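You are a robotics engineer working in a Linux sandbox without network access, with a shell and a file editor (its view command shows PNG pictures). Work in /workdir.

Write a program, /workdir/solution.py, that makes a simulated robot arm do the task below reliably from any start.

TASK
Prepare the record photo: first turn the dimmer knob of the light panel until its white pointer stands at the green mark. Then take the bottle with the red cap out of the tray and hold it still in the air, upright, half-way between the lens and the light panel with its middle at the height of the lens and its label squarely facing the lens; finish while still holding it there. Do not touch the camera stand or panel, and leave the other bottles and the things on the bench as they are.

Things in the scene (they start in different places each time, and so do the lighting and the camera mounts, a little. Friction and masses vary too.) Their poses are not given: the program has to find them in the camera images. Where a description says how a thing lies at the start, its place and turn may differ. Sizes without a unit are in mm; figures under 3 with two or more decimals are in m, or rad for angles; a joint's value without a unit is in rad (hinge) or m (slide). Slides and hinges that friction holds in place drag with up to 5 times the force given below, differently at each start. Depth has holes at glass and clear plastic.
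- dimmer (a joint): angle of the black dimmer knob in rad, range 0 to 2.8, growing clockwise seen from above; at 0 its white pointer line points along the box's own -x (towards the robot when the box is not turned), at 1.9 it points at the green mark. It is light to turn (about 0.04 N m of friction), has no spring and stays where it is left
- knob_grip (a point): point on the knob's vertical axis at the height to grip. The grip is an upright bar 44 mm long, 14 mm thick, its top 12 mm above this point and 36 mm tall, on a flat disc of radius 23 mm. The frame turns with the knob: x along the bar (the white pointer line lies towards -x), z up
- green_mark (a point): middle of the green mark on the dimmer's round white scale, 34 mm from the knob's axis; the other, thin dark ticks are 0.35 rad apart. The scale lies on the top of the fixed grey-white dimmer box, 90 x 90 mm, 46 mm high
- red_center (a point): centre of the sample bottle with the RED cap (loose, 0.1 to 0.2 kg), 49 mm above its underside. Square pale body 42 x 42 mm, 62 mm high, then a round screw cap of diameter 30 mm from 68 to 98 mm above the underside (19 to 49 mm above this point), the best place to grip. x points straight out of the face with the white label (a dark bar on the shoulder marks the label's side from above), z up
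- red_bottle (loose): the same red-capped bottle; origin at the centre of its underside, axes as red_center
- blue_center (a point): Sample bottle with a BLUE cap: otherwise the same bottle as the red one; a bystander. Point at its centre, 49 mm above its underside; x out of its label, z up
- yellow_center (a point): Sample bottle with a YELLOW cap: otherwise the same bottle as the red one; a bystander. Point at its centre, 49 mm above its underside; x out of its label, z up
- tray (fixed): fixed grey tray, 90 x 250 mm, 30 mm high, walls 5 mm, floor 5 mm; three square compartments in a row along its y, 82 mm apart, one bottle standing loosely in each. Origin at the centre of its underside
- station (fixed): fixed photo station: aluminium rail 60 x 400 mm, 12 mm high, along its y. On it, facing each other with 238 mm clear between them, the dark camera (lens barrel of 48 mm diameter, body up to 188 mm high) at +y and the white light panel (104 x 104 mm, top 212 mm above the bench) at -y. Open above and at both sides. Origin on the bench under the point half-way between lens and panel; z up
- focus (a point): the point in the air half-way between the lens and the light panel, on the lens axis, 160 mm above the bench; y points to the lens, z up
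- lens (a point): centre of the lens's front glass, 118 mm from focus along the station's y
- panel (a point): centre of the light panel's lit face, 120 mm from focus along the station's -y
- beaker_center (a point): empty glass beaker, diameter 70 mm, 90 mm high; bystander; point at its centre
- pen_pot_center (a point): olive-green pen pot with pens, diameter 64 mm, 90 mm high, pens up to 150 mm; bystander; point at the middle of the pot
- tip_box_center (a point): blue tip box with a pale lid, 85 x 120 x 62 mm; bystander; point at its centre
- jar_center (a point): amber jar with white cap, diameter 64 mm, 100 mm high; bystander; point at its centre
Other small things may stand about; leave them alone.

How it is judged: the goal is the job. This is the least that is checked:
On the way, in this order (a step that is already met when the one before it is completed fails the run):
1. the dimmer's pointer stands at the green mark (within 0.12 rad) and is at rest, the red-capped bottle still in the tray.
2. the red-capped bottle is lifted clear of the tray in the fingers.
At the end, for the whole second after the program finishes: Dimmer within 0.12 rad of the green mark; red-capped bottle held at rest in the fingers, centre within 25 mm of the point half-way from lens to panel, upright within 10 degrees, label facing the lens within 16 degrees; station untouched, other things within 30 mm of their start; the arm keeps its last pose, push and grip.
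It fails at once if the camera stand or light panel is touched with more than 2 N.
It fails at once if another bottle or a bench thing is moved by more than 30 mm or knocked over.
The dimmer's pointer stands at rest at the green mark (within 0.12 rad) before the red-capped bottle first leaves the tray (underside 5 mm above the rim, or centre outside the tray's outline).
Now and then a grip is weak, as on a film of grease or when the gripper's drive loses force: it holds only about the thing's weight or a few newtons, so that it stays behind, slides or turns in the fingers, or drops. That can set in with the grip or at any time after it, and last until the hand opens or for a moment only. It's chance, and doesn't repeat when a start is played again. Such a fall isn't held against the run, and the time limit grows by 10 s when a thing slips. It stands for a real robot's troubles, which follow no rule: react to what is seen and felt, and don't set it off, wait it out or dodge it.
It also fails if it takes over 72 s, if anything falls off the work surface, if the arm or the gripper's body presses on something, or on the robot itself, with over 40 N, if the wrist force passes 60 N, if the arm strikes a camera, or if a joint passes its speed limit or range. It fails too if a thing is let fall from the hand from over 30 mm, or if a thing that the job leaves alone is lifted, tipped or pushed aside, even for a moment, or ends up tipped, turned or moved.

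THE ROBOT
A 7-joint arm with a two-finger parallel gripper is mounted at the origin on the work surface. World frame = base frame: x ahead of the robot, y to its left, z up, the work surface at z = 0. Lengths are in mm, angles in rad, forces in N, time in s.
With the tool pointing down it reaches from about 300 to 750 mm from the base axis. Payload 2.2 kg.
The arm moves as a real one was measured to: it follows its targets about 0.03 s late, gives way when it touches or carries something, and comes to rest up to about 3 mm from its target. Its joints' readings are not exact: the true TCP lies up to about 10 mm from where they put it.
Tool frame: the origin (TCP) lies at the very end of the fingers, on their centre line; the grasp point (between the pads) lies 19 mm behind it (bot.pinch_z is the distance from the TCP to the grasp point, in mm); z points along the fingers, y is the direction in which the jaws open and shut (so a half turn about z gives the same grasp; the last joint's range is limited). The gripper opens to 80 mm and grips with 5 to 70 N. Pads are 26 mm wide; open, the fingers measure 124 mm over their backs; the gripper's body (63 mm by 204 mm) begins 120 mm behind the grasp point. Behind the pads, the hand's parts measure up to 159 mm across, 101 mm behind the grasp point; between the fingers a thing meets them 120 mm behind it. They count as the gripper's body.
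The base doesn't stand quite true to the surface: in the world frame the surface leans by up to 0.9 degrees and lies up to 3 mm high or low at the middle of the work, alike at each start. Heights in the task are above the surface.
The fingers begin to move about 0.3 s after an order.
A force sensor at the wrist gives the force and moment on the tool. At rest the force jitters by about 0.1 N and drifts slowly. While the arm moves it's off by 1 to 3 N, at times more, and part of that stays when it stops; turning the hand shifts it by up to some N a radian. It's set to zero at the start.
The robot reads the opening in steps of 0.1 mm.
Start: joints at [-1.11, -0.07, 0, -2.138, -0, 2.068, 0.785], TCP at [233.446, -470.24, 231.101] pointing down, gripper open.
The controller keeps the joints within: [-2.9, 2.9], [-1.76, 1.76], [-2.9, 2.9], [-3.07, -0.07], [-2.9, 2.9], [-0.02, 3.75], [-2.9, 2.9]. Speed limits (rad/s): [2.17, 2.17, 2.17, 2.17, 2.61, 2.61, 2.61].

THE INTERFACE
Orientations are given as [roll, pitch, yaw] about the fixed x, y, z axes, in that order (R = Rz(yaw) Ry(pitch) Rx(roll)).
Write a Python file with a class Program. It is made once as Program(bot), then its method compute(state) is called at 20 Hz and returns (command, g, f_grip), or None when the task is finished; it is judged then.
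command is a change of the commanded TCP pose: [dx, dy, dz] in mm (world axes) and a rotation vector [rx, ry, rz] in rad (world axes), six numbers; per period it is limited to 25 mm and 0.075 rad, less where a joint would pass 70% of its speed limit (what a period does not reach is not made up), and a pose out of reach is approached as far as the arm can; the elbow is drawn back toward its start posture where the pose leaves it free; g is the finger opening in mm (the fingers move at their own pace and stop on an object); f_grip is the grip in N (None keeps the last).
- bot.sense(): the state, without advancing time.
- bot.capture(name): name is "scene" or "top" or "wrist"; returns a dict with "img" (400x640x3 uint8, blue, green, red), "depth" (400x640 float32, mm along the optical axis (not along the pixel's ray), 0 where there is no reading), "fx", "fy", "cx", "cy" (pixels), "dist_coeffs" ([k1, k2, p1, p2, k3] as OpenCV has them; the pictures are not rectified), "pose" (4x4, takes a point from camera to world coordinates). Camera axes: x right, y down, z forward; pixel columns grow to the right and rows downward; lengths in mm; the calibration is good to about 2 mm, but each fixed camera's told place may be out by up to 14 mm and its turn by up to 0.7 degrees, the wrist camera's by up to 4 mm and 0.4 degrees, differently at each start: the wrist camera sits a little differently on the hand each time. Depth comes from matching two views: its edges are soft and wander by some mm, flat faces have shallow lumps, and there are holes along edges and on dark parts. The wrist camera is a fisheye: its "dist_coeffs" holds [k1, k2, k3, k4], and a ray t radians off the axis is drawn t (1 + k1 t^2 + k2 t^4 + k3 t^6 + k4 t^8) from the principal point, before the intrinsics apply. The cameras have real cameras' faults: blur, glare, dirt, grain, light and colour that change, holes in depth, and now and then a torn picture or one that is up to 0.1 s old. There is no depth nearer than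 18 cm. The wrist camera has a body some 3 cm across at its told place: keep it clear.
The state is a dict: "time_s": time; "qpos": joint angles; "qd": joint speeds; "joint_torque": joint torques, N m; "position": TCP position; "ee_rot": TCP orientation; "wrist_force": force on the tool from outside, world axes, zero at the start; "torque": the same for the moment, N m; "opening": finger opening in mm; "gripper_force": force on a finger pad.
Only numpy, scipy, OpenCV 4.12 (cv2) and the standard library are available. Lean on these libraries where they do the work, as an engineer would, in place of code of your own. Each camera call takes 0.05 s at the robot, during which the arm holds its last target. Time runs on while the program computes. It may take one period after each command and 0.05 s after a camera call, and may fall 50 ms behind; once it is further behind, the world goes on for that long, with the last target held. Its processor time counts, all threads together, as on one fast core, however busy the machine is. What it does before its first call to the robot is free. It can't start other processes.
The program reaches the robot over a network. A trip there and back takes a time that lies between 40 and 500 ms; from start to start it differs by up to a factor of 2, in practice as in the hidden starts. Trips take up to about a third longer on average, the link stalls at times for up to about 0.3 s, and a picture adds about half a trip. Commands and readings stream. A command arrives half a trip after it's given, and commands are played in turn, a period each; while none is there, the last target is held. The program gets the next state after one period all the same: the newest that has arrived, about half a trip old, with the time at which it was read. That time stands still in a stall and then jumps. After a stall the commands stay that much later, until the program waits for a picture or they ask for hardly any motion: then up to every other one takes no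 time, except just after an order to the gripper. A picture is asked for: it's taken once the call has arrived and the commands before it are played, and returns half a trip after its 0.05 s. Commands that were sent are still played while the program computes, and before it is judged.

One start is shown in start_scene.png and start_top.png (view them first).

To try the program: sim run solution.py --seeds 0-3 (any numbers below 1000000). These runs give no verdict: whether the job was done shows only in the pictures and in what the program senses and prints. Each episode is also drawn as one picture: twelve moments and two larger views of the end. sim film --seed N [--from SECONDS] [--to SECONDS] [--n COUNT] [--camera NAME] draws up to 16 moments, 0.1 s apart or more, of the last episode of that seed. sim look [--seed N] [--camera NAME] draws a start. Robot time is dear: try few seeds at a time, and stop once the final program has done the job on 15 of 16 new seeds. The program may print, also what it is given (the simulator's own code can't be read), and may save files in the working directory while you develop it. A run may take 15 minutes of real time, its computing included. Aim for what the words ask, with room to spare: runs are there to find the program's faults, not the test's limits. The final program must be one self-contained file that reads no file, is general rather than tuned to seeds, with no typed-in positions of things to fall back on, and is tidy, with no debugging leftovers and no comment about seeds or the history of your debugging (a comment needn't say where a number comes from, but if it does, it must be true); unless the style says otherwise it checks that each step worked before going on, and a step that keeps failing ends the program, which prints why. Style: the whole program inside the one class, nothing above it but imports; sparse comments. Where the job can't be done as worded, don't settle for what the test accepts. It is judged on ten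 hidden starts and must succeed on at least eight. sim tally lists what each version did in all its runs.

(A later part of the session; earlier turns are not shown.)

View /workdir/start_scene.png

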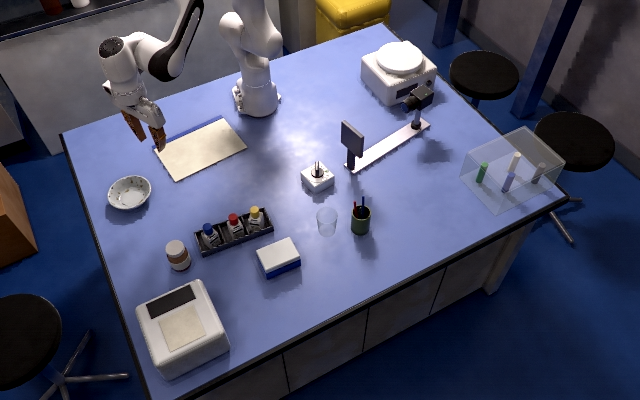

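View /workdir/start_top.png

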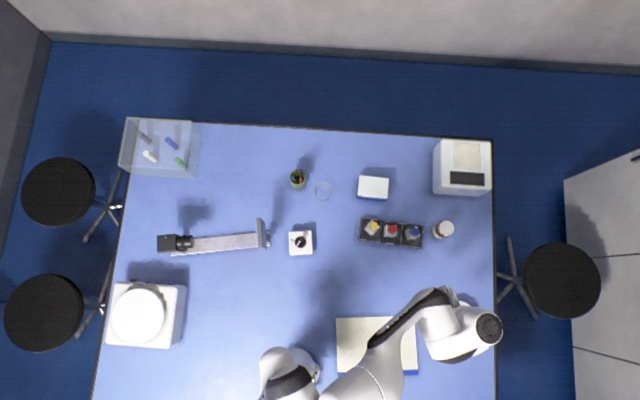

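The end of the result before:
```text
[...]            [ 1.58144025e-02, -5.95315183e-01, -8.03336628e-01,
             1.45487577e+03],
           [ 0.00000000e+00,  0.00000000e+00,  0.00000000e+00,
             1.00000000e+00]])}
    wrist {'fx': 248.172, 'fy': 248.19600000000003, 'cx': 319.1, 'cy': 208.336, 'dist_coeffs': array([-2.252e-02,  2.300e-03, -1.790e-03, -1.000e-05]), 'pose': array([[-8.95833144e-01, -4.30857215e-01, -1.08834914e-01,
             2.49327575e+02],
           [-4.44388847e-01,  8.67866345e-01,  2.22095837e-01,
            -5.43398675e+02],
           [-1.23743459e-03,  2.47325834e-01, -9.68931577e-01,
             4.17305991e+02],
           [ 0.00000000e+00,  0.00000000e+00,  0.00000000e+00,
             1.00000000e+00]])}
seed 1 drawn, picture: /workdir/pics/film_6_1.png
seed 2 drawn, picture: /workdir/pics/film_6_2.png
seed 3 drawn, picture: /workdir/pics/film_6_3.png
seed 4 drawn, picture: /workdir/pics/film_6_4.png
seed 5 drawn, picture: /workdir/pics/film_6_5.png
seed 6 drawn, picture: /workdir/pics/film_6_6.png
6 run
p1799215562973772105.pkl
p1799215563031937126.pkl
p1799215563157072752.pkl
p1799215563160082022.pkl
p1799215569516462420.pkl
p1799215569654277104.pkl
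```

```bash
cd /workdir; cat > viz.py <<'E'
import cv2,numpy as np,pickle,glob
def rays(c,fish):
    u,v=np.meshgrid(np.arange(640.),np.arange(400.))
    K=np.array([[c['fx'],0,c['cx']],[0,c['fy'],c['cy']],[0,0,1]])
    p=np.stack([u,v],-1).reshape(-1,1,2)
    n=cv2.fisheye.undistortPoints(p,K,c['dist_coeffs']) if fish else cv2.undistortPoints(p,K,c['dist_coeffs'])
    return np.dstack([n.reshape(400,640,2),np.ones((400,640))])
def cloud(c,fish=False):
    P=rays(c,fish)*c['depth'][...,None]
    return P@c['pose'][:3,:3].T+c['pose'][:3,3]
def col(z,lo,hi,ok):
    im=cv2.applyColorMap(np.clip((z-lo)/(hi-lo)*255,0,255).astype(np.uint8),cv2.COLORMAP_TURBO); im[~ok]=0; return im
if __name__=='__main__':
  rows=[]
  for f in sorted(glob.glob('data/p*.pkl'))[:4]:
    d=pickle.load(open(f,'rb')); r=[]
    for n,sl in (('top',np.s_[140:290,130:470]),('scene',np.s_[100:300,130:500])):
        c=d[n][0]; P=cloud(c)
        r+=[cv2.resize(x[sl],(480,240),interpolation=cv2.INTER_NEAREST) for x in (c['img'],col(P[...,2],-20,230,c['depth']>0))]
    rows.append(np.hstack(r))
  cv2.imwrite('m.png',np.vstack(rows))
  c=d['wrist'][0];P=cloud(c,True)
  cv2.imwrite('m2.png',np.hstack([c['img'],col(P[...,2],-20,100,c['depth']>0)]))
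E
python3 viz.py
```

View /workdir/m.png

View /workdir/m2.png

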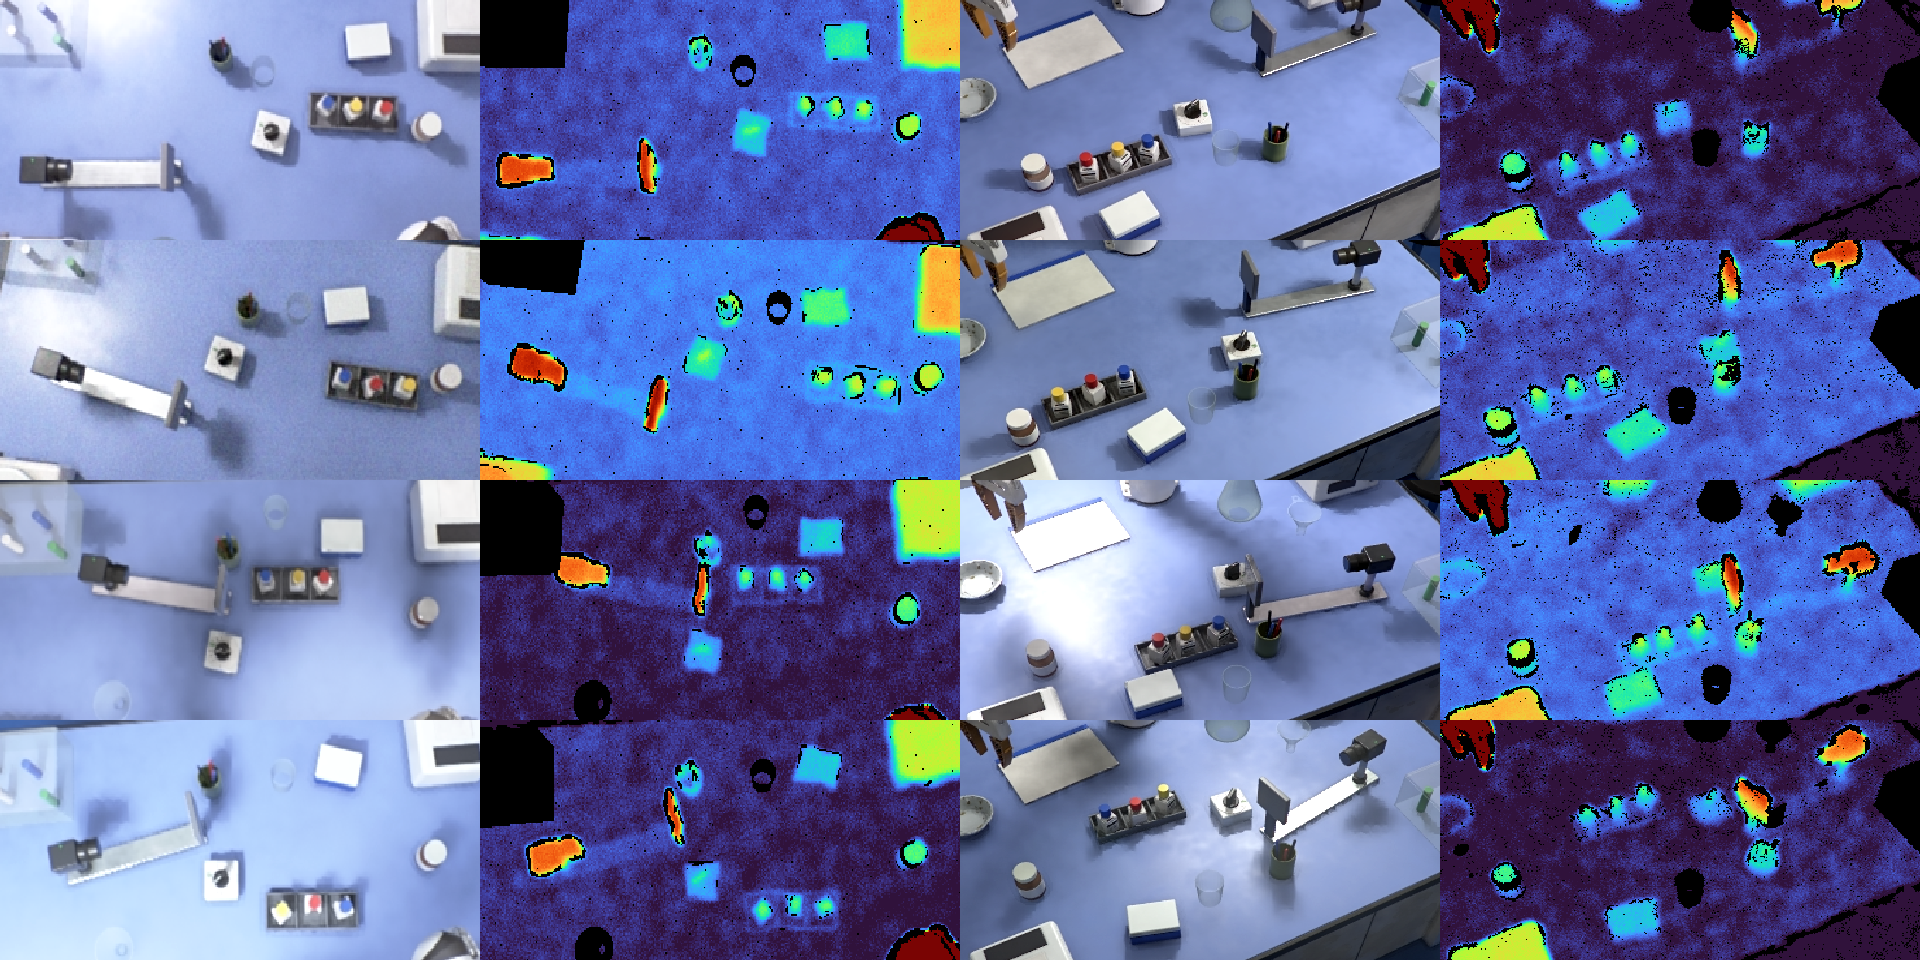

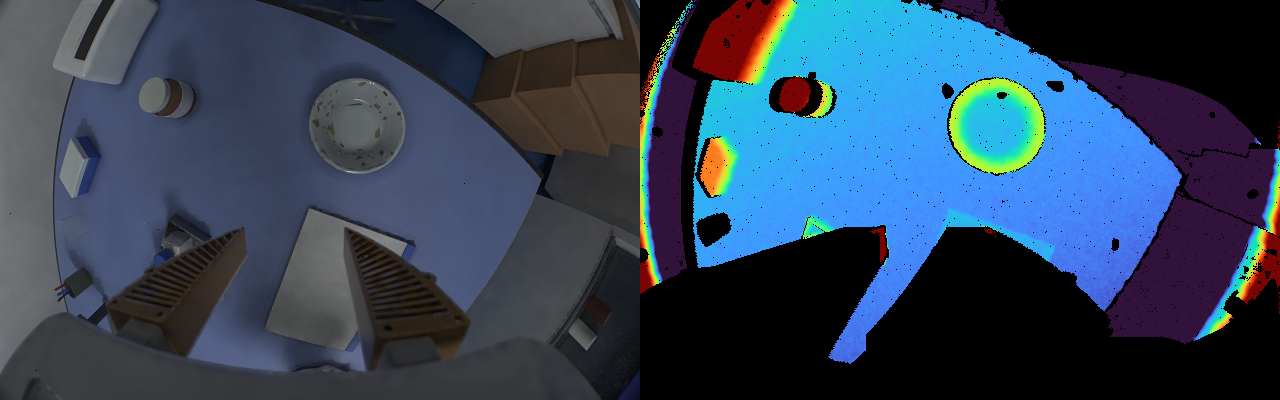

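```bash
cd /workdir; cat > c1.py <<'E'
from viz import *
from scipy import ndimage as ndi
rows=[]
for f in sorted(glob.glob('data/p*.pkl')):
    d=pickle.load(open(f,'rb')); c=d['top'][0]; P=cloud(c); ok=c['depth']>0
    roi=ok&(P[...,0]>250)&(P[...,0]<850)&(abs(P[...,1])<600)&(abs(P[...,2])<45)
    Q=P[roi][::5]; A=np.c_[Q[:,:2],np.ones(len(Q))]; k=abs(Q[:,2]-np.median(Q[:,2]))<15
    for t in (10,7,6):
        w=np.linalg.lstsq(A[k],Q[k,2],rcond=None)[0]; k=abs(A@w-Q[:,2])<t
    H=P[...,2]-P[...,0]*w[0]-P[...,1]*w[1]-w[2]
    print(f,w,np.std((A@w-Q[:,2])[k]))
    roi=ok&(P[...,0]>150)&(P[...,0]<900)&(abs(P[...,1])<750)
    for lo,hi in ((165,240),(32,75)):
        m=(roi&(H>lo)&(H<hi)).astype(np.uint8)
        m=cv2.morphologyEx(m,cv2.MORPH_CLOSE,np.ones((3,3)))
        L,n=ndi.label(m)
        for i in range(1,n+1):
            s=(L==i)&ok
            if s.sum()<40: continue
            r=cv2.minAreaRect(P[s][:,:2].astype(np.float32))
            print('  ',lo,s.sum(),np.round(r[0]),np.round(r[1]),round(r[2]),np.percentile(H[s],[50,90]).round(),np.median(c['img'][s],0))
E
python3 c1.py
```

```text
data/p1799215562973772105.pkl [ 0.00752018 -0.00860153 -1.18578801] 3.110761397086736
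   165 153 [435. 178.] [102.  24.] 9 [194. 205.] [172. 155. 158.]
   165 420 [422. 481.] [ 54. 122.] 1 [187. 192.] [94. 85. 86.]
   32 235 [ 750. -558.] [270. 130.] 45 [54. 69.] [211. 187. 178.]
   32 621 [ 769. -355.] [ 92. 123.] 1 [58. 66.] [245. 242. 240.]
   32 163 [730.  60.] [65. 72.] 60 [51. 66.] [100.  82.  80.]
   32 61 [ 604. -234.] [56. 37.] 2 [52. 70.] [188. 170. 171.]
   32 82 [ 593. -320.] [50. 51.] 34 [53. 70.] [163.5 181.  190.5]
   32 93 [ 591. -401.] [52. 53.] 78 [55. 73.] [157. 153. 171.]
   32 466 [532. -88.] [90. 93.] 74 [45. 62.] [238. 233. 232.]
   32 58 [274. 607.] [ 11. 128.] 1 [59. 71.] [201.5 169.5 168.5]
   32 187 [232. 453.] [159.  66.] 39 [53. 73.] [170. 140. 135.]
data/p1799215563031937126.pkl [1.61428751e-02 1.08848664e-03 9.14854380e+00] 3.0669277900199576
   165 430 [491. 470.] [122.  56.] 84 [183. 190.] [147.  143.5 144. ]
   165 184 [438. 168.] [ 25. 106.] 83 [195. 206.] [130. 118. 117.]
   32 293 [ 750. -555.] [274. 149.] 50 [53. 72.] [172. 161. 155.]
   32 655 [ 740. -244.] [ 94. 126.] 12 [59. 65.] [226. 226. 224.]
   32 173 [704.  23.] [80. 58.] 16 [50. 74.] [84. 77. 67.]
   32 455 [577.  75.] [89. 89.] 77 [46. 61.] [211. 210. 211.]
   32 60 [ 556. -246.] [30. 54.] 14 [53. 71.] [147.5 147.5 145.5]
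   32 81 [ 545. -329.] [56. 41.] 57 [56. 71.] [143. 146. 163.]
   32 110 [ 562. -420.] [52. 63.] 43 [52. 72.] [144.5 162.  166.5]
   32 168 [223. 445.] [140.  41.] 22 [57. 73.] [142. 119. 113.]
data/p1799215563157072752.pkl [ 9.92578929e-03 -1.03594006e-03 -2.01323827e+01] 3.089148304871745
   165 395 [653. 356.] [116.  57.] 75 [183. 191.] [83. 78. 77.]
   165 103 [599.  48.] [19. 93.] 79 [196. 206.] [129. 114. 109.]
   32 288 [ 739. -545.] [263. 134.] 43 [54. 72.] [177. 147. 138.]
   32 604 [ 754. -288.] [124.  93.] 90 [57. 67.] [220. 220. 215.]
   32 195 [724.  37.] [90. 65.] 4 [50. 72.] [83. 89. 79.]
   32 79 [653. -66.] [40. 54.] 88 [54. 71.] [124. 113. 112.]
   32 96 [ 649. -159.] [44. 60.] 89 [51. 71.] [143. 157. 160.]
   32 58 [ 638. -232.] [42. 45.] 11 [54. 71.] [195. 194. 201.]
   32 458 [473.  54.] [91. 89.] 71 [47. 63.] [169.5 166.  166. ]
   32 136 [212. 452.] [121.  26.] 19 [52. 71.] [209. 196. 194.]
data/p1799215563160082022.pkl [ 9.63198952e-03  6.47641227e-03 -1.87094249e+01] 3.1132075402414117
   165 107 [636. 127.] [105.  21.] 14 [198. 208.] [208. 185. 173.]
   165 447 [571. 429.] [ 61. 121.] 12 [185. 191.] [119. 108. 100.]
   32 274 [ 735. -538.] [257. 133.] 48 [52. 70.] [250. 229. 216.]
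   32 592 [ 755. -272.] [117.  96.] 70 [58. 64.] [255. 255. 253.]
   32 195 [754.  91.] [77. 70.] 49 [51. 67.] [122. 105.  90.]
   32 41 [564. 430.] [10. 71.] 24 [47. 66.] [129. 112. 103.]
   32 406 [498.  73.] [85. 85.] 86 [46. 62.] [255. 255. 253.]
   32 85 [ 421. -171.] [39. 54.] 85 [52. 71.] [180. 168. 201.]
   32 76 [ 410. -251.] [41. 52.] 21 [54. 70.] [253.5 233.  221. ]
   32 81 [415. -83.] [46. 49.] 39 [54. 73.] [235. 240. 236.]
   32 144 [221. 471.] [136.  45.] 28 [53. 69.] [244. 210. 193.]
data/p1799215569516462420.pkl [ 1.46818784e-02 -8.73078961e-03 -1.25397316e+01] 3.0751672817688176
   165 162 [418. 183.] [106.  19.] 2 [196. 209.] [192.5 168.5 164.5]
   165 456 [434. 492.] [120.  59.] 87 [183. 188.] [85.  78.  77.5]
   32 257 [ 756. -558.] [270. 135.] 45 [54. 71.] [179. 149. 146.]
   32 658 [ 773. -304.] [101. 129.] 20 [58. 65.] [228. 222. 222.]
   32 152 [671.  78.] [77. 57.] 35 [52. 69.] [80.5 92.5 90. ]
   32 458 [ 608. -103.] [89. 88.] 64 [46. 67.] [192. 185. 190.]
   32 71 [ 461. -171.] [42. 47.] 90 [52. 72.] [182. 179. 190.]
   32 86 [ 443. -244.] [50. 47.] 0 [57. 73.] [211. 198. 199.]
   32 88 [ 419. -323.] [54. 46.] 87 [52. 69.] [198. 190. 212.]
   32 79 [267. 571.] [175.  12.] 86 [53. 70.] [125.  91.  84.]
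   32 150 [208. 435.] [117.  14.] 12 [53. 71.] [223. 192. 193.]
data/p1799215569654277104.pkl [ 1.02702281e-02 -3.90196069e-03 -2.37114814e+01] 3.1199900663725733
   165 138 [548. 104.] [ 22. 104.] 85 [199. 210.] [214.5 174.  157. ]
   165 396 [580. 412.] [121.  54.] 87 [184. 190.] [174. 149. 137.]
   32 85 [ 818. -507.] [130.   6.] 0 [54. 73.] [255. 242. 228.]
   32 585 [ 714. -301.] [ 90. 123.] 2 [57. 64.] [255. 255. 251.]
   32 68 [ 707. -545.] [82. 29.] 65 [51. 70.] [247.  222.5 205. ]
   32 151 [693.  83.] [85. 63.] 5 [52. 70.] [148. 119. 103.]
   32 74 [ 696. -659.] [93.  8.] 89 [53. 72.] [243.  213.5 194. ]
   32 99 [ 578. -332.] [55. 59.] 17 [55. 72.] [210. 191. 196.]
   32 86 [ 580. -247.] [45. 56.] 89 [55. 72.] [243.  209.5 195. ]
   32 69 [ 566. -407.] [51. 41.] 68 [52. 69.] [241. 237. 232.]
   32 453 [551. -11.] [91. 92.] 65 [47. 69.] [233. 209. 196.]
   32 141 [210. 442.] [119.  17.] 4 [55. 72.] [244. 206. 186.]
```

```bash
cd /workdir; cat > probe2.py <<'E'
import numpy as np, pickle, time, cv2
from scipy import ndimage as ndi
from scipy.spatial.transform import Rotation as Rot
class Program:
    def __init__(s,bot):
        s.bot=bot; s.g=s.run(); s.open=80; s.log=[]
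    def compute(s,st):
        s.st=st
        c=next(s.g,None)
        return None if c is None else (c,s.open,None)
    def move(s,p,yaw):
        p=np.array(p,float); d=p-s.p; a=yaw-s.yaw
        n=int(max(np.linalg.norm(d)/17,abs(a)/.05,4)*1.5)+1
        u=np.linspace(0,1,n+1); u=3*u**2-2*u**3
        for k in np.diff(u): yield np.r_[d*k,0,0,a*k]
        s.p=p; s.yaw=yaw
    def shot(s,tag):
        for _ in range(5): yield np.zeros(6)
        c=s.bot.capture('wrist'); st=s.bot.sense()
        print(tag,round(st['time_s'],2),(st['position']-s.p).round(1),round(st['ee_rot'][2]-s.yaw,3),st['wrist_force'].round(1),st['qpos'].round(2),st['opening'])
        s.log.append((tag,c,st))
    def run(s):
        c=s.bot.capture('top'); s.log.append(('top',c,None))
        u,v=np.meshgrid(np.arange(640.),np.arange(400.))
        K=np.array([[c['fx'],0,c['cx']],[0,c['fy'],c['cy']],[0,0,1]])
        n=cv2.undistortPoints(np.stack([u,v],-1).reshape(-1,1,2),K,c['dist_coeffs'])
        P=(np.dstack([n.reshape(400,640,2),np.ones((400,640))])*c['depth'][...,None])@c['pose'][:3,:3].T+c['pose'][:3,3]
        ok=c['depth']>0
        roi=ok&(P[...,0]>250)&(P[...,0]<850)&(abs(P[...,1])<600)
        Q=P[roi&(abs(P[...,2])<45)][::5]; A=np.c_[Q[:,:2],np.ones(len(Q))]; k=abs(Q[:,2]-np.median(Q[:,2]))<15
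        for t in (10,7,6):
            w=np.linalg.lstsq(A[k],Q[k,2],rcond=None)[0]; k=abs(A@w-Q[:,2])<t
        H=P[...,2]-P[...,0]*w[0]-P[...,1]*w[1]-w[2]
        def blobs(m,lo):
            L,n=ndi.label(cv2.morphologyEx((m&roi).astype(np.uint8),cv2.MORPH_CLOSE,np.ones((3,3))))
            return [(cv2.minAreaRect(P[(L==i)&ok][:,:2].astype(np.float32)),((L==i)&ok).sum()) for i in range(1,n+1) if ((L==i)&ok).sum()>lo]
        S=np.mean([b[0][0] for b in blobs((H>165)&(H<240)&(P[...,1]>-100),60)],0)
        D=np.array(min(blobs((H>32)&(H<75),300),key=lambda b:abs(np.array(b[0][1])-90).sum())[0][0])
        im=c['img'].astype(int)
        B=np.array(max(blobs((H>60)&(im[...,2]-np.maximum(im[...,0],im[...,1])>50),5),key=lambda b:b[1])[0][0])
        print(S,D,B)
        s.p=s.st['position'].copy(); s.yaw=s.st['ee_rot'][2]
        off=np.array([73,-18])
        yield from s.move([*(B-off),240],0); yield from s.shot('b240')
        yield from s.move([*(B-off),140],0); yield from s.shot('b140')
        yield from s.move([*(B-off),250],0)
        yield from s.move([*(D-off),250],0); yield from s.shot('d250')
        yield from s.move([*(D-off),140],0); yield from s.shot('d140')
        s.open=30
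        yield from s.move([*(D-off),280],0)
        yield from s.move([*(S-off-[0,30]),280],0); yield from s.shot('s280')
        s.log.append(('scene',s.bot.capture('scene'),None))
        pickle.dump(s.log,open('data/q%d.pkl'%D[0],'wb'))
E
sim run probe2.py --seeds 2,3,5,6; ls data
```

```text
seed 2: ran (10.98 s, 0.23 s of it while the program computed)
  peaks (forces smoothed over 0.04 s; joint_speed as a share of its limit): {'wrist_N': 6.65, 'joint_speed': 0.39}
  printed:
    [464.71102905 319.25212097] [577.18548584  74.50388336] [ 550.97393799 -330.59313965]
    b240 2.6 [ 0.4 -0.1 -0.6] 0.0 [-0.   1.2  0.1] [-0.76  0.06  0.18 -1.96 -0.01  2.02  0.21] 79.968
    b140 3.48 [-0.5 -0.3  0.7] 0.003 [-0.4  1.1 -0.2] [-0.71  0.17  0.14 -2.09 -0.03  2.25  0.22] 79.968
    d250 6.33 [-0.  -0.  -0.2] 0.002 [ 0.   1.2 -0.2] [-0.17 -0.13  0.33 -2.15  0.05  2.03  0.92] 79.968
    d140 7.28 [-0.2 -0.7  0.6] 0.002 [-0.2  0.7  0.4] [-0.08  0.    0.26 -2.3  -0.    2.3   0.96] 79.968
    s280 9.47 [-0.6 -0.6  0.2] 0.002 [-0.1  1.2 -0. ] [ 0.32 -0.2   0.32 -2.14  0.07  1.95  1.39] 29.988
seed 3: ran (11.08 s, 0.23 s of it while the program computed)
  peaks (forces smoothed over 0.04 s; joint_speed as a share of its limit): {'wrist_N': 4.19, 'joint_speed': 0.4}
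  printed:
    [428.56112671 329.29467773] [531.86663818 -88.19493103] [ 591.16094971 -398.18981934]
    b240 2.49 [ 0.2 -0.9 -1. ] 0.0 [-1.2 -0.  -0.5] [-0.79  0.29  0.17 -1.66 -0.05  1.94  0.19] 79.968
    b140 3.38 [-0.7 -0.3  0.4] 0.002 [-1.2 -0.3 -0.5] [-0.75  0.37  0.13 -1.8  -0.06  2.16  0.18] 79.968
    d250 5.72 [-0.4  0.2  0.7] 0.002 [-0.8  0.2  0.3] [-0.39 -0.28  0.22 -2.3   0.07  2.03  0.57] 79.968
    d140 6.65 [-0.1  0.   0.8] 0.002 [-0.8  0.6 -0.3] [-0.34 -0.13  0.19 -2.46  0.04  2.33  0.6 ] 79.968
    s280 9.58 [-0.5 -0.8  0.4] 0.002 [-1.   0.1 -0.1] [ 0.28 -0.28  0.41 -2.21  0.12  1.95  1.41] 29.988
seed 5: ran (10.38 s, 0.23 s of it while the program computed)
  peaks (forces smoothed over 0.04 s; joint_speed as a share of its limit): {'wrist_N': 4.71, 'joint_speed': 0.4}
  printed:
    [563.65029907 258.06772995] [551.03771973 -10.8829422 ] [ 573.13238525 -329.96893311]
    b240 2.49 [ 0.5 -0.2 -0.7] 0.001 [-0.9 -1.3  0. ] [-0.74  0.12  0.19 -1.89 -0.02  2.    0.24] 79.968
    b140 3.35 [-0.8 -0.3  0.9] 0.003 [-0.9 -1.3  0.1] [-0.7   0.22  0.14 -2.02 -0.04  2.23  0.25] 79.968
    d250 5.75 [-0.3  0.1  0.6] 0.002 [-0.8 -1.   0. ] [-0.28 -0.24  0.28 -2.26  0.07  2.03  0.74] 79.968
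    d140 6.66 [-0.2 -0.1  0.7] 0.002 [-0.4 -1.4  0.1] [-0.21 -0.09  0.22 -2.42  0.03  2.32  0.77] 79.968
    s280 8.92 [ 0.4  0.5 -0.3] 0.003 [-1.3 -0.7  0.1] [ 0.16 -0.03  0.3  -1.97  0.01  1.94  1.24] 29.988
seed 6: ran (11.02 s, 0.21 s of it while the program computed)
  peaks (forces smoothed over 0.04 s; joint_speed as a share of its limit): {'wrist_N': 3.97, 'joint_speed': 0.42}
  printed:
    [425.71676636 337.35393524] [ 608.15802002 -103.28741455] [ 418.23132324 -321.41918945]
    b240 2.58 [ 0.7 -1.2 -0.2] 0.0 [-2.5 -0.4  0.3] [-0.82 -0.27  0.09 -2.33  0.03  2.06  0.04] 79.968
    b140 3.44 [-0.1  0.3  0.6] 0.002 [-2.5 -0.2  0.1] [-0.8  -0.14  0.08 -2.47  0.02  2.33  0.05] 79.968
    d250 5.63 [ 0.8  0.1 -0.6] 0.0 [-2.4  0.1  0.3] [-0.44 -0.03  0.28 -2.05  0.01  2.02  0.62] 79.968
    d140 6.52 [-0.1 -0.7  0.9] 0.003 [-2.8 -0.3 -0.3] [-0.37  0.09  0.21 -2.2  -0.02  2.28  0.64] 79.968
    s280 9.57 [-0.7 -1.   0.2] 0.002 [-2.6 -0.3 -0. ] [ 0.31 -0.27  0.4  -2.2   0.11  1.95  1.44] 29.988
seed 2 drawn, picture: /workdir/pics/film_10_2.png
seed 3 drawn, picture: /workdir/pics/film_10_3.png
seed 5 drawn, picture: /workdir/pics/film_10_5.png
seed 6 drawn, picture: /workdir/pics/film_10_6.png
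4 run
p1799215562973772105.pkl
p1799215563031937126.pkl
p1799215563157072752.pkl
p1799215563160082022.pkl
p1799215569516462420.pkl
p1799215569654277104.pkl
q531.pkl
q551.pkl
q577.pkl
q608.pkl
```

```bash
cd /workdir; cat > v2.py <<'E'
from viz import *
rows=[]
for f in sorted(glob.glob('data/q*.pkl')):
    L={t:c for t,c,s in pickle.load(open(f,'rb'))}
    r=[]
    for t in ('b140','d140'):
        c=L[t];P=cloud(c,True)
        r+=[cv2.resize(x[60:240,220:420],(400,360),interpolation=cv2.INTER_CUBIC) for x in (c['img'],col(P[...,2],0,110,c['depth']>0))]
    rows.append(np.hstack(r))
cv2.imwrite('m.png',np.vstack(rows))
rows=[]
for f in sorted(glob.glob('data/q*.pkl'))[:3]:
    L={t:c for t,c,s in pickle.load(open(f,'rb'))}
    c=L['s280'];P=cloud(c,True)
    rows.append(np.hstack([L['d250']['img'],c['img'],col(P[...,2],0,230,c['depth']>0)]))
cv2.imwrite('m2.png',np.vstack(rows))
E
python3 v2.py
```

View /workdir/m.png

View /workdir/m2.png

View /workdir/pics/film_10_5.png

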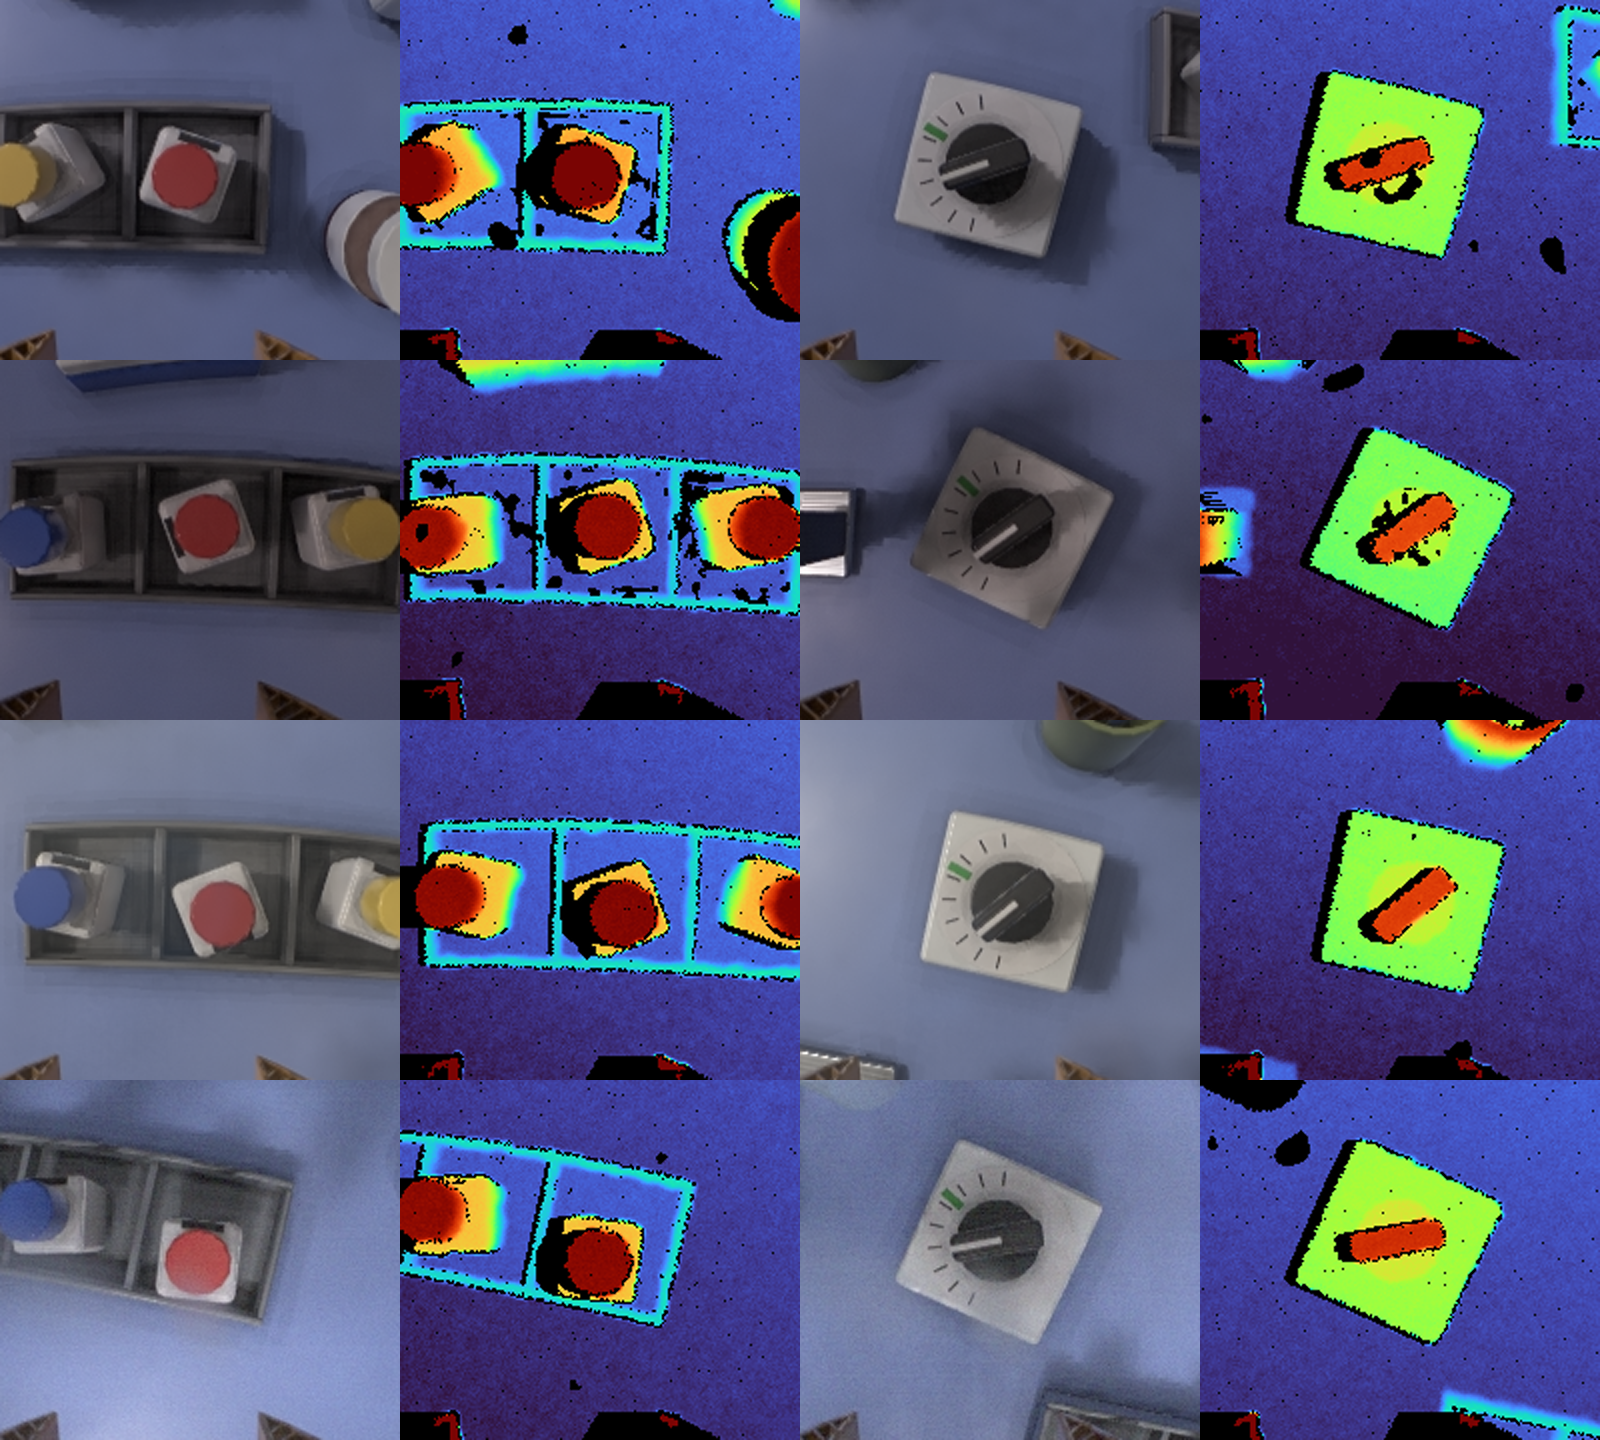

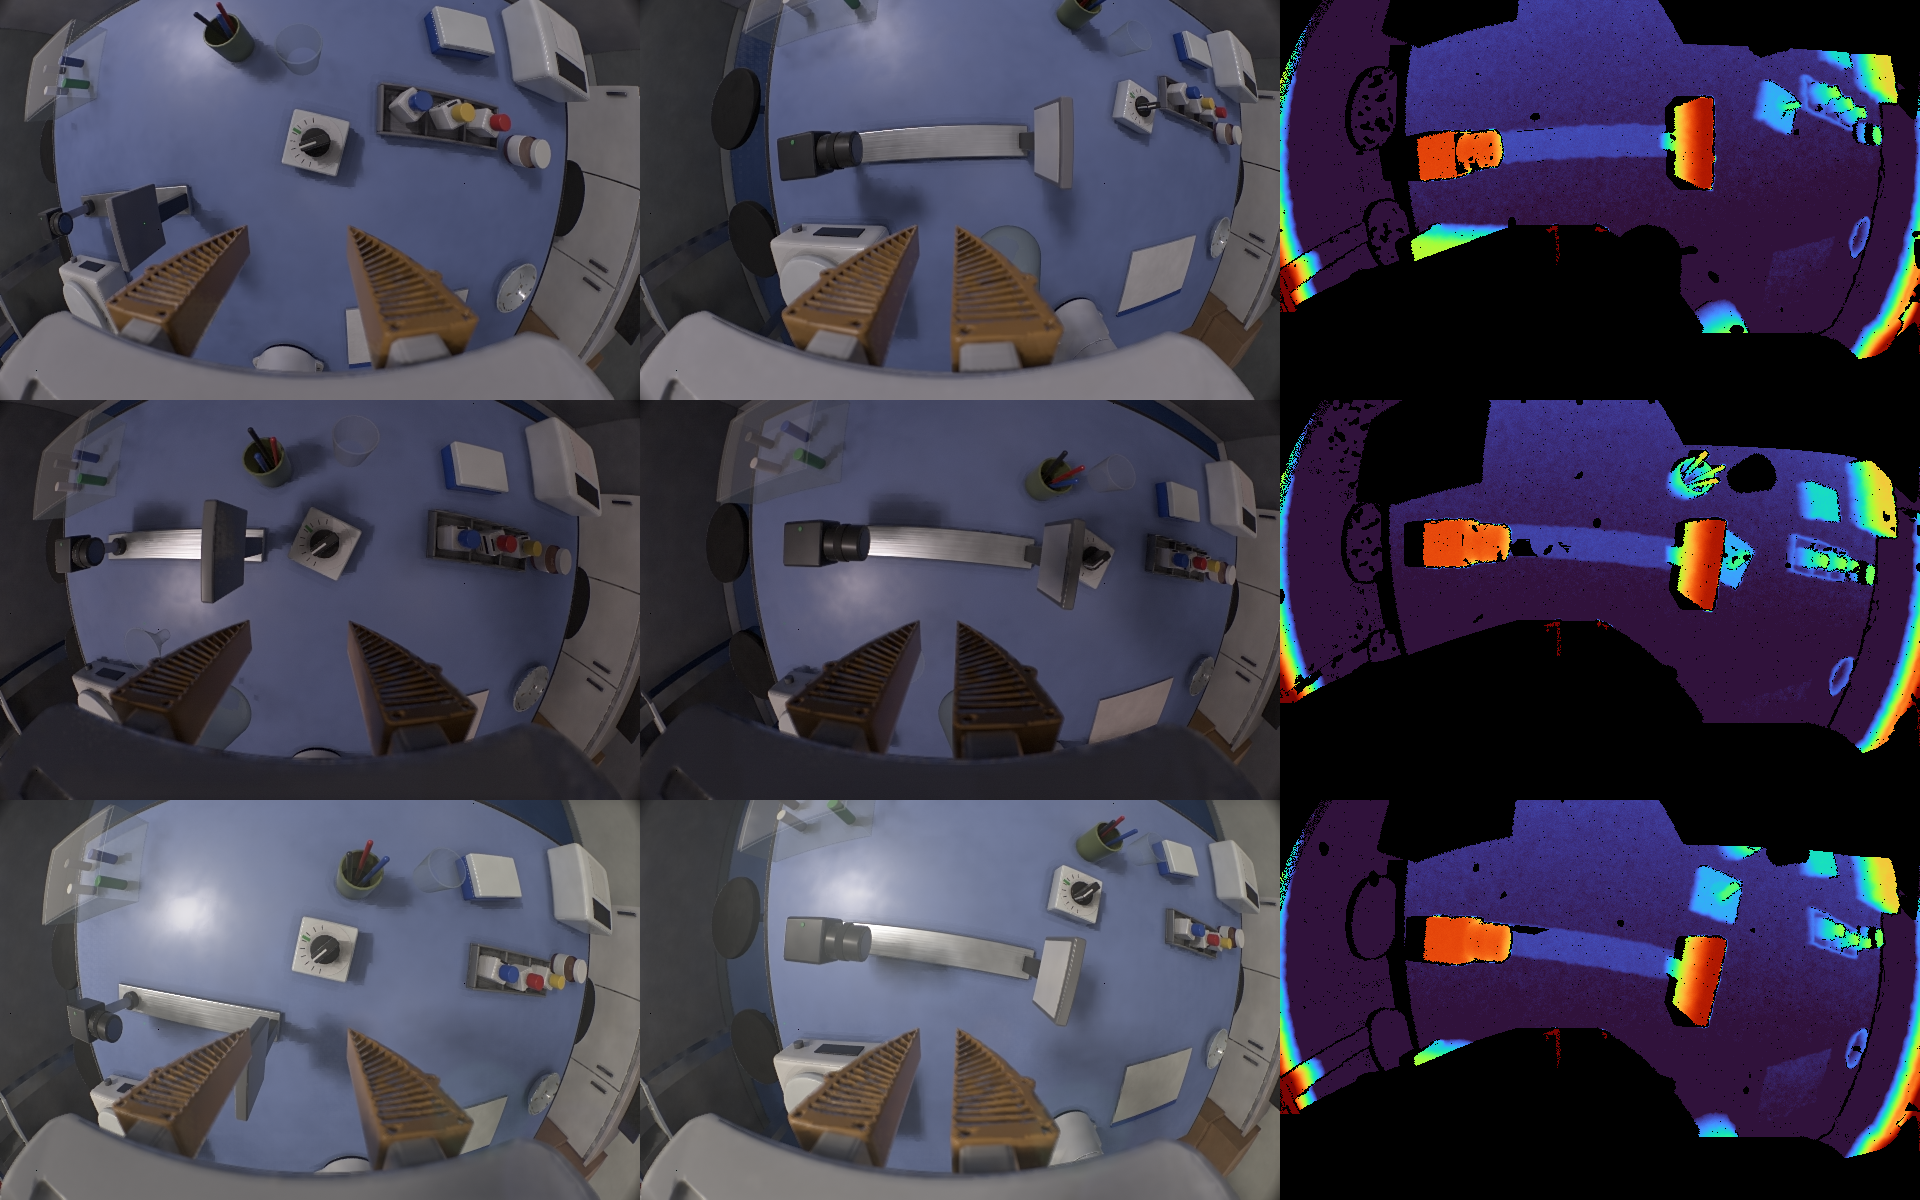

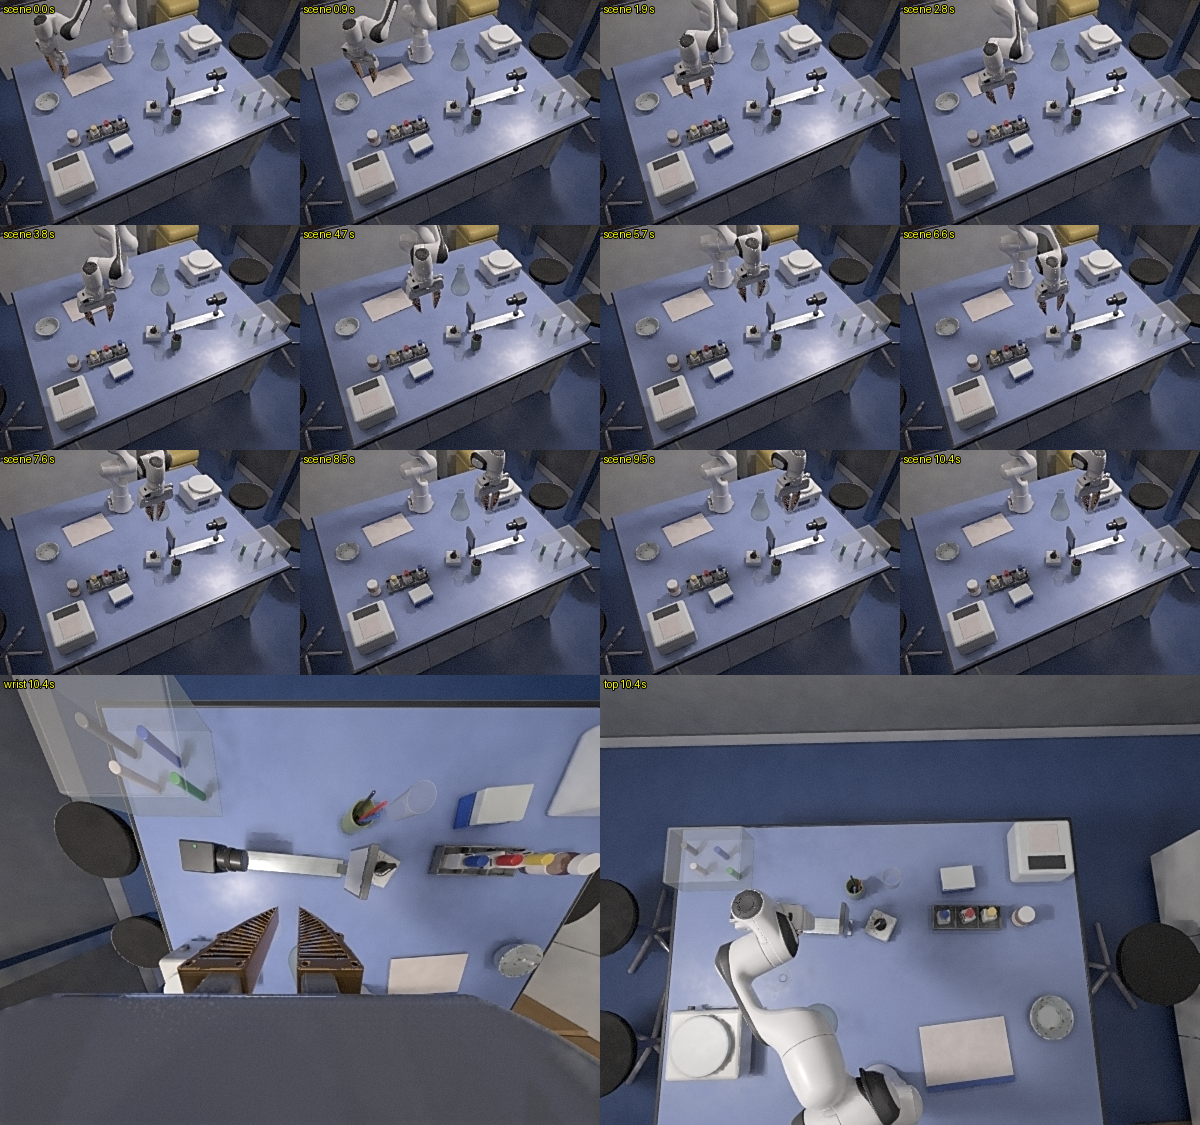

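```bash
cd /workdir; cat > v3.py <<'E'
from viz import *
def ortho(c,p,z,half=50,res=.25):
    g=np.arange(-half,half+res/2,res); X,Y=np.meshgrid(g,g,indexing='ij')
    Q=(np.dstack([X+p[0],Y+p[1],0*X+z])-c['pose'][:3,3])@c['pose'][:3,:3]
    K=np.array([[c['fx'],0,c['cx']],[0,c['fy'],c['cy']],[0,0,1]])
    uv=cv2.fisheye.distortPoints((Q[...,:2]/Q[...,2:]).reshape(-1,1,2),K,c['dist_coeffs']).reshape(*X.shape,2).astype(np.float32)
    return cv2.remap(c['img'],uv,None,cv2.INTER_CUBIC)
rows=[]
for f in sorted(glob.glob('data/q*.pkl')):
    L={t:c for t,c,s in pickle.load(open(f,'rb'))}
    c=L['d140'];P=cloud(c,True);ok=c['depth']>200
    r=np.linalg.norm(P[...,:2]-c['pose'][:2,3],axis=2); z=P[...,2]
    bar=ok&(r<50)&(z>75); p=P[bar].mean(0); r=np.linalg.norm(P[...,:2]-p[:2],axis=2)
    b=np.median(z[ok&(r>70)&(r<110)]); box=np.median(z[ok&(r>28)&(r<42)]); top=np.median(z[bar]); disc=np.median(z[ok&(r>12)&(r<20)&(z<70)])
    print(p.round(1),b,box-b,disc-b,top-b)
    row=[ortho(c,p,box),ortho(c,p,top)]
    c=L['b140'];P=cloud(c,True);ok=c['depth']>200; z=P[...,2]
    r=np.linalg.norm(P[...,:2]-c['pose'][:2,3],axis=2)
    cap=ok&(r<45)&(z>92); p=P[cap].mean(0); r=np.linalg.norm(P[...,:2]-p[:2],axis=2)
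    b=np.median(z[ok&(r>70)&(r<110)]); top=np.median(z[cap]); sh=np.median(z[ok&(r>17)&(r<24)&(z>50)])
    print('  ',p.round(1),b,top-b,sh-b)
    row+=[ortho(c,p,sh),ortho(L['b240'],p,sh)]
    rows.append(np.hstack(row))
    c=L['s280'];P=cloud(c,True);ok=(c['depth']>200)&(P[...,2]>130)&(P[...,0]>330)&(P[...,1]>0)&(P[...,1]<600)&(P[...,2]<235)
    Q=P[ok]; m=Q[:,1]>c['pose'][1,3]
    for q in (Q[m],Q[~m]): print('     ',cv2.minAreaRect(q[:,:2].astype(np.float32)),np.percentile(q[:,2],98))
cv2.imwrite('m.png',np.vstack(rows))
E
python3 v3.py
```

View /workdir/m.png

```text
[537.5 -82.   94.6] 6.439187510642967 46.71130094381073 55.141977423474685 88.65320196941587
   [ 590.6 -392.6  111.6] 10.510555015478587 101.51889298017281 65.48776733708154
      ((430.2243347167969, 500.60150146484375), (67.92353820800781, 144.25759887695312), 3.319840431213379) 194.52521982266285
      ((439.1688537597656, 167.20753479003906), (122.16285705566406, 52.513999938964844), 0.9822724461555481) 217.03839794689935
[554.7 -17.9  91. ] 2.9460742845705568 46.561556288625354 54.7004184577371 88.50668668265118
   [ 576.9 -334.1  107.2] 7.181683990333227 100.34968957842756 63.93373365648455
      ((557.3888549804688, 349.6781005859375), (276.8894348144531, 80.86663055419922), 75.35945892333984) 192.04837411555053
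      ((607.2208862304688, 75.15924072265625), (57.739444732666016, 224.25257873535156), 83.56813049316406) 216.1955864970683
[572.9  67.4  92.9] 5.76742004881703 46.24466953000848 54.406691906210824 87.8523469676304
   [ 542.6 -341.5  108.8] 8.814327825506496 100.39039134594029 63.81971920373286
      ((481.3416748046875, 479.0565185546875), (146.80929565429688, 72.23906707763672), 79.18576049804688) 192.97359425500522
      ((428.0060729980469, 144.24893188476562), (60.659908294677734, 109.56658172607422), 80.46327209472656) 215.94948096079693
[ 615.3 -102.8   96.1] 8.058103058527763 46.98468759420729 55.006208447888866 88.86307071511575
   [ 415.6 -321.3  108. ] 6.04725079430176 102.16576393218361 66.19666486705529
      ((441.8538818359375, 505.6058654785156), (147.49630737304688, 66.1116714477539), 89.20427703857422) 194.71604530151498
      ((394.2696228027344, 201.01483154296875), (88.10857391357422, 216.09188842773438), 51.53767776489258) 217.0602646259275
```

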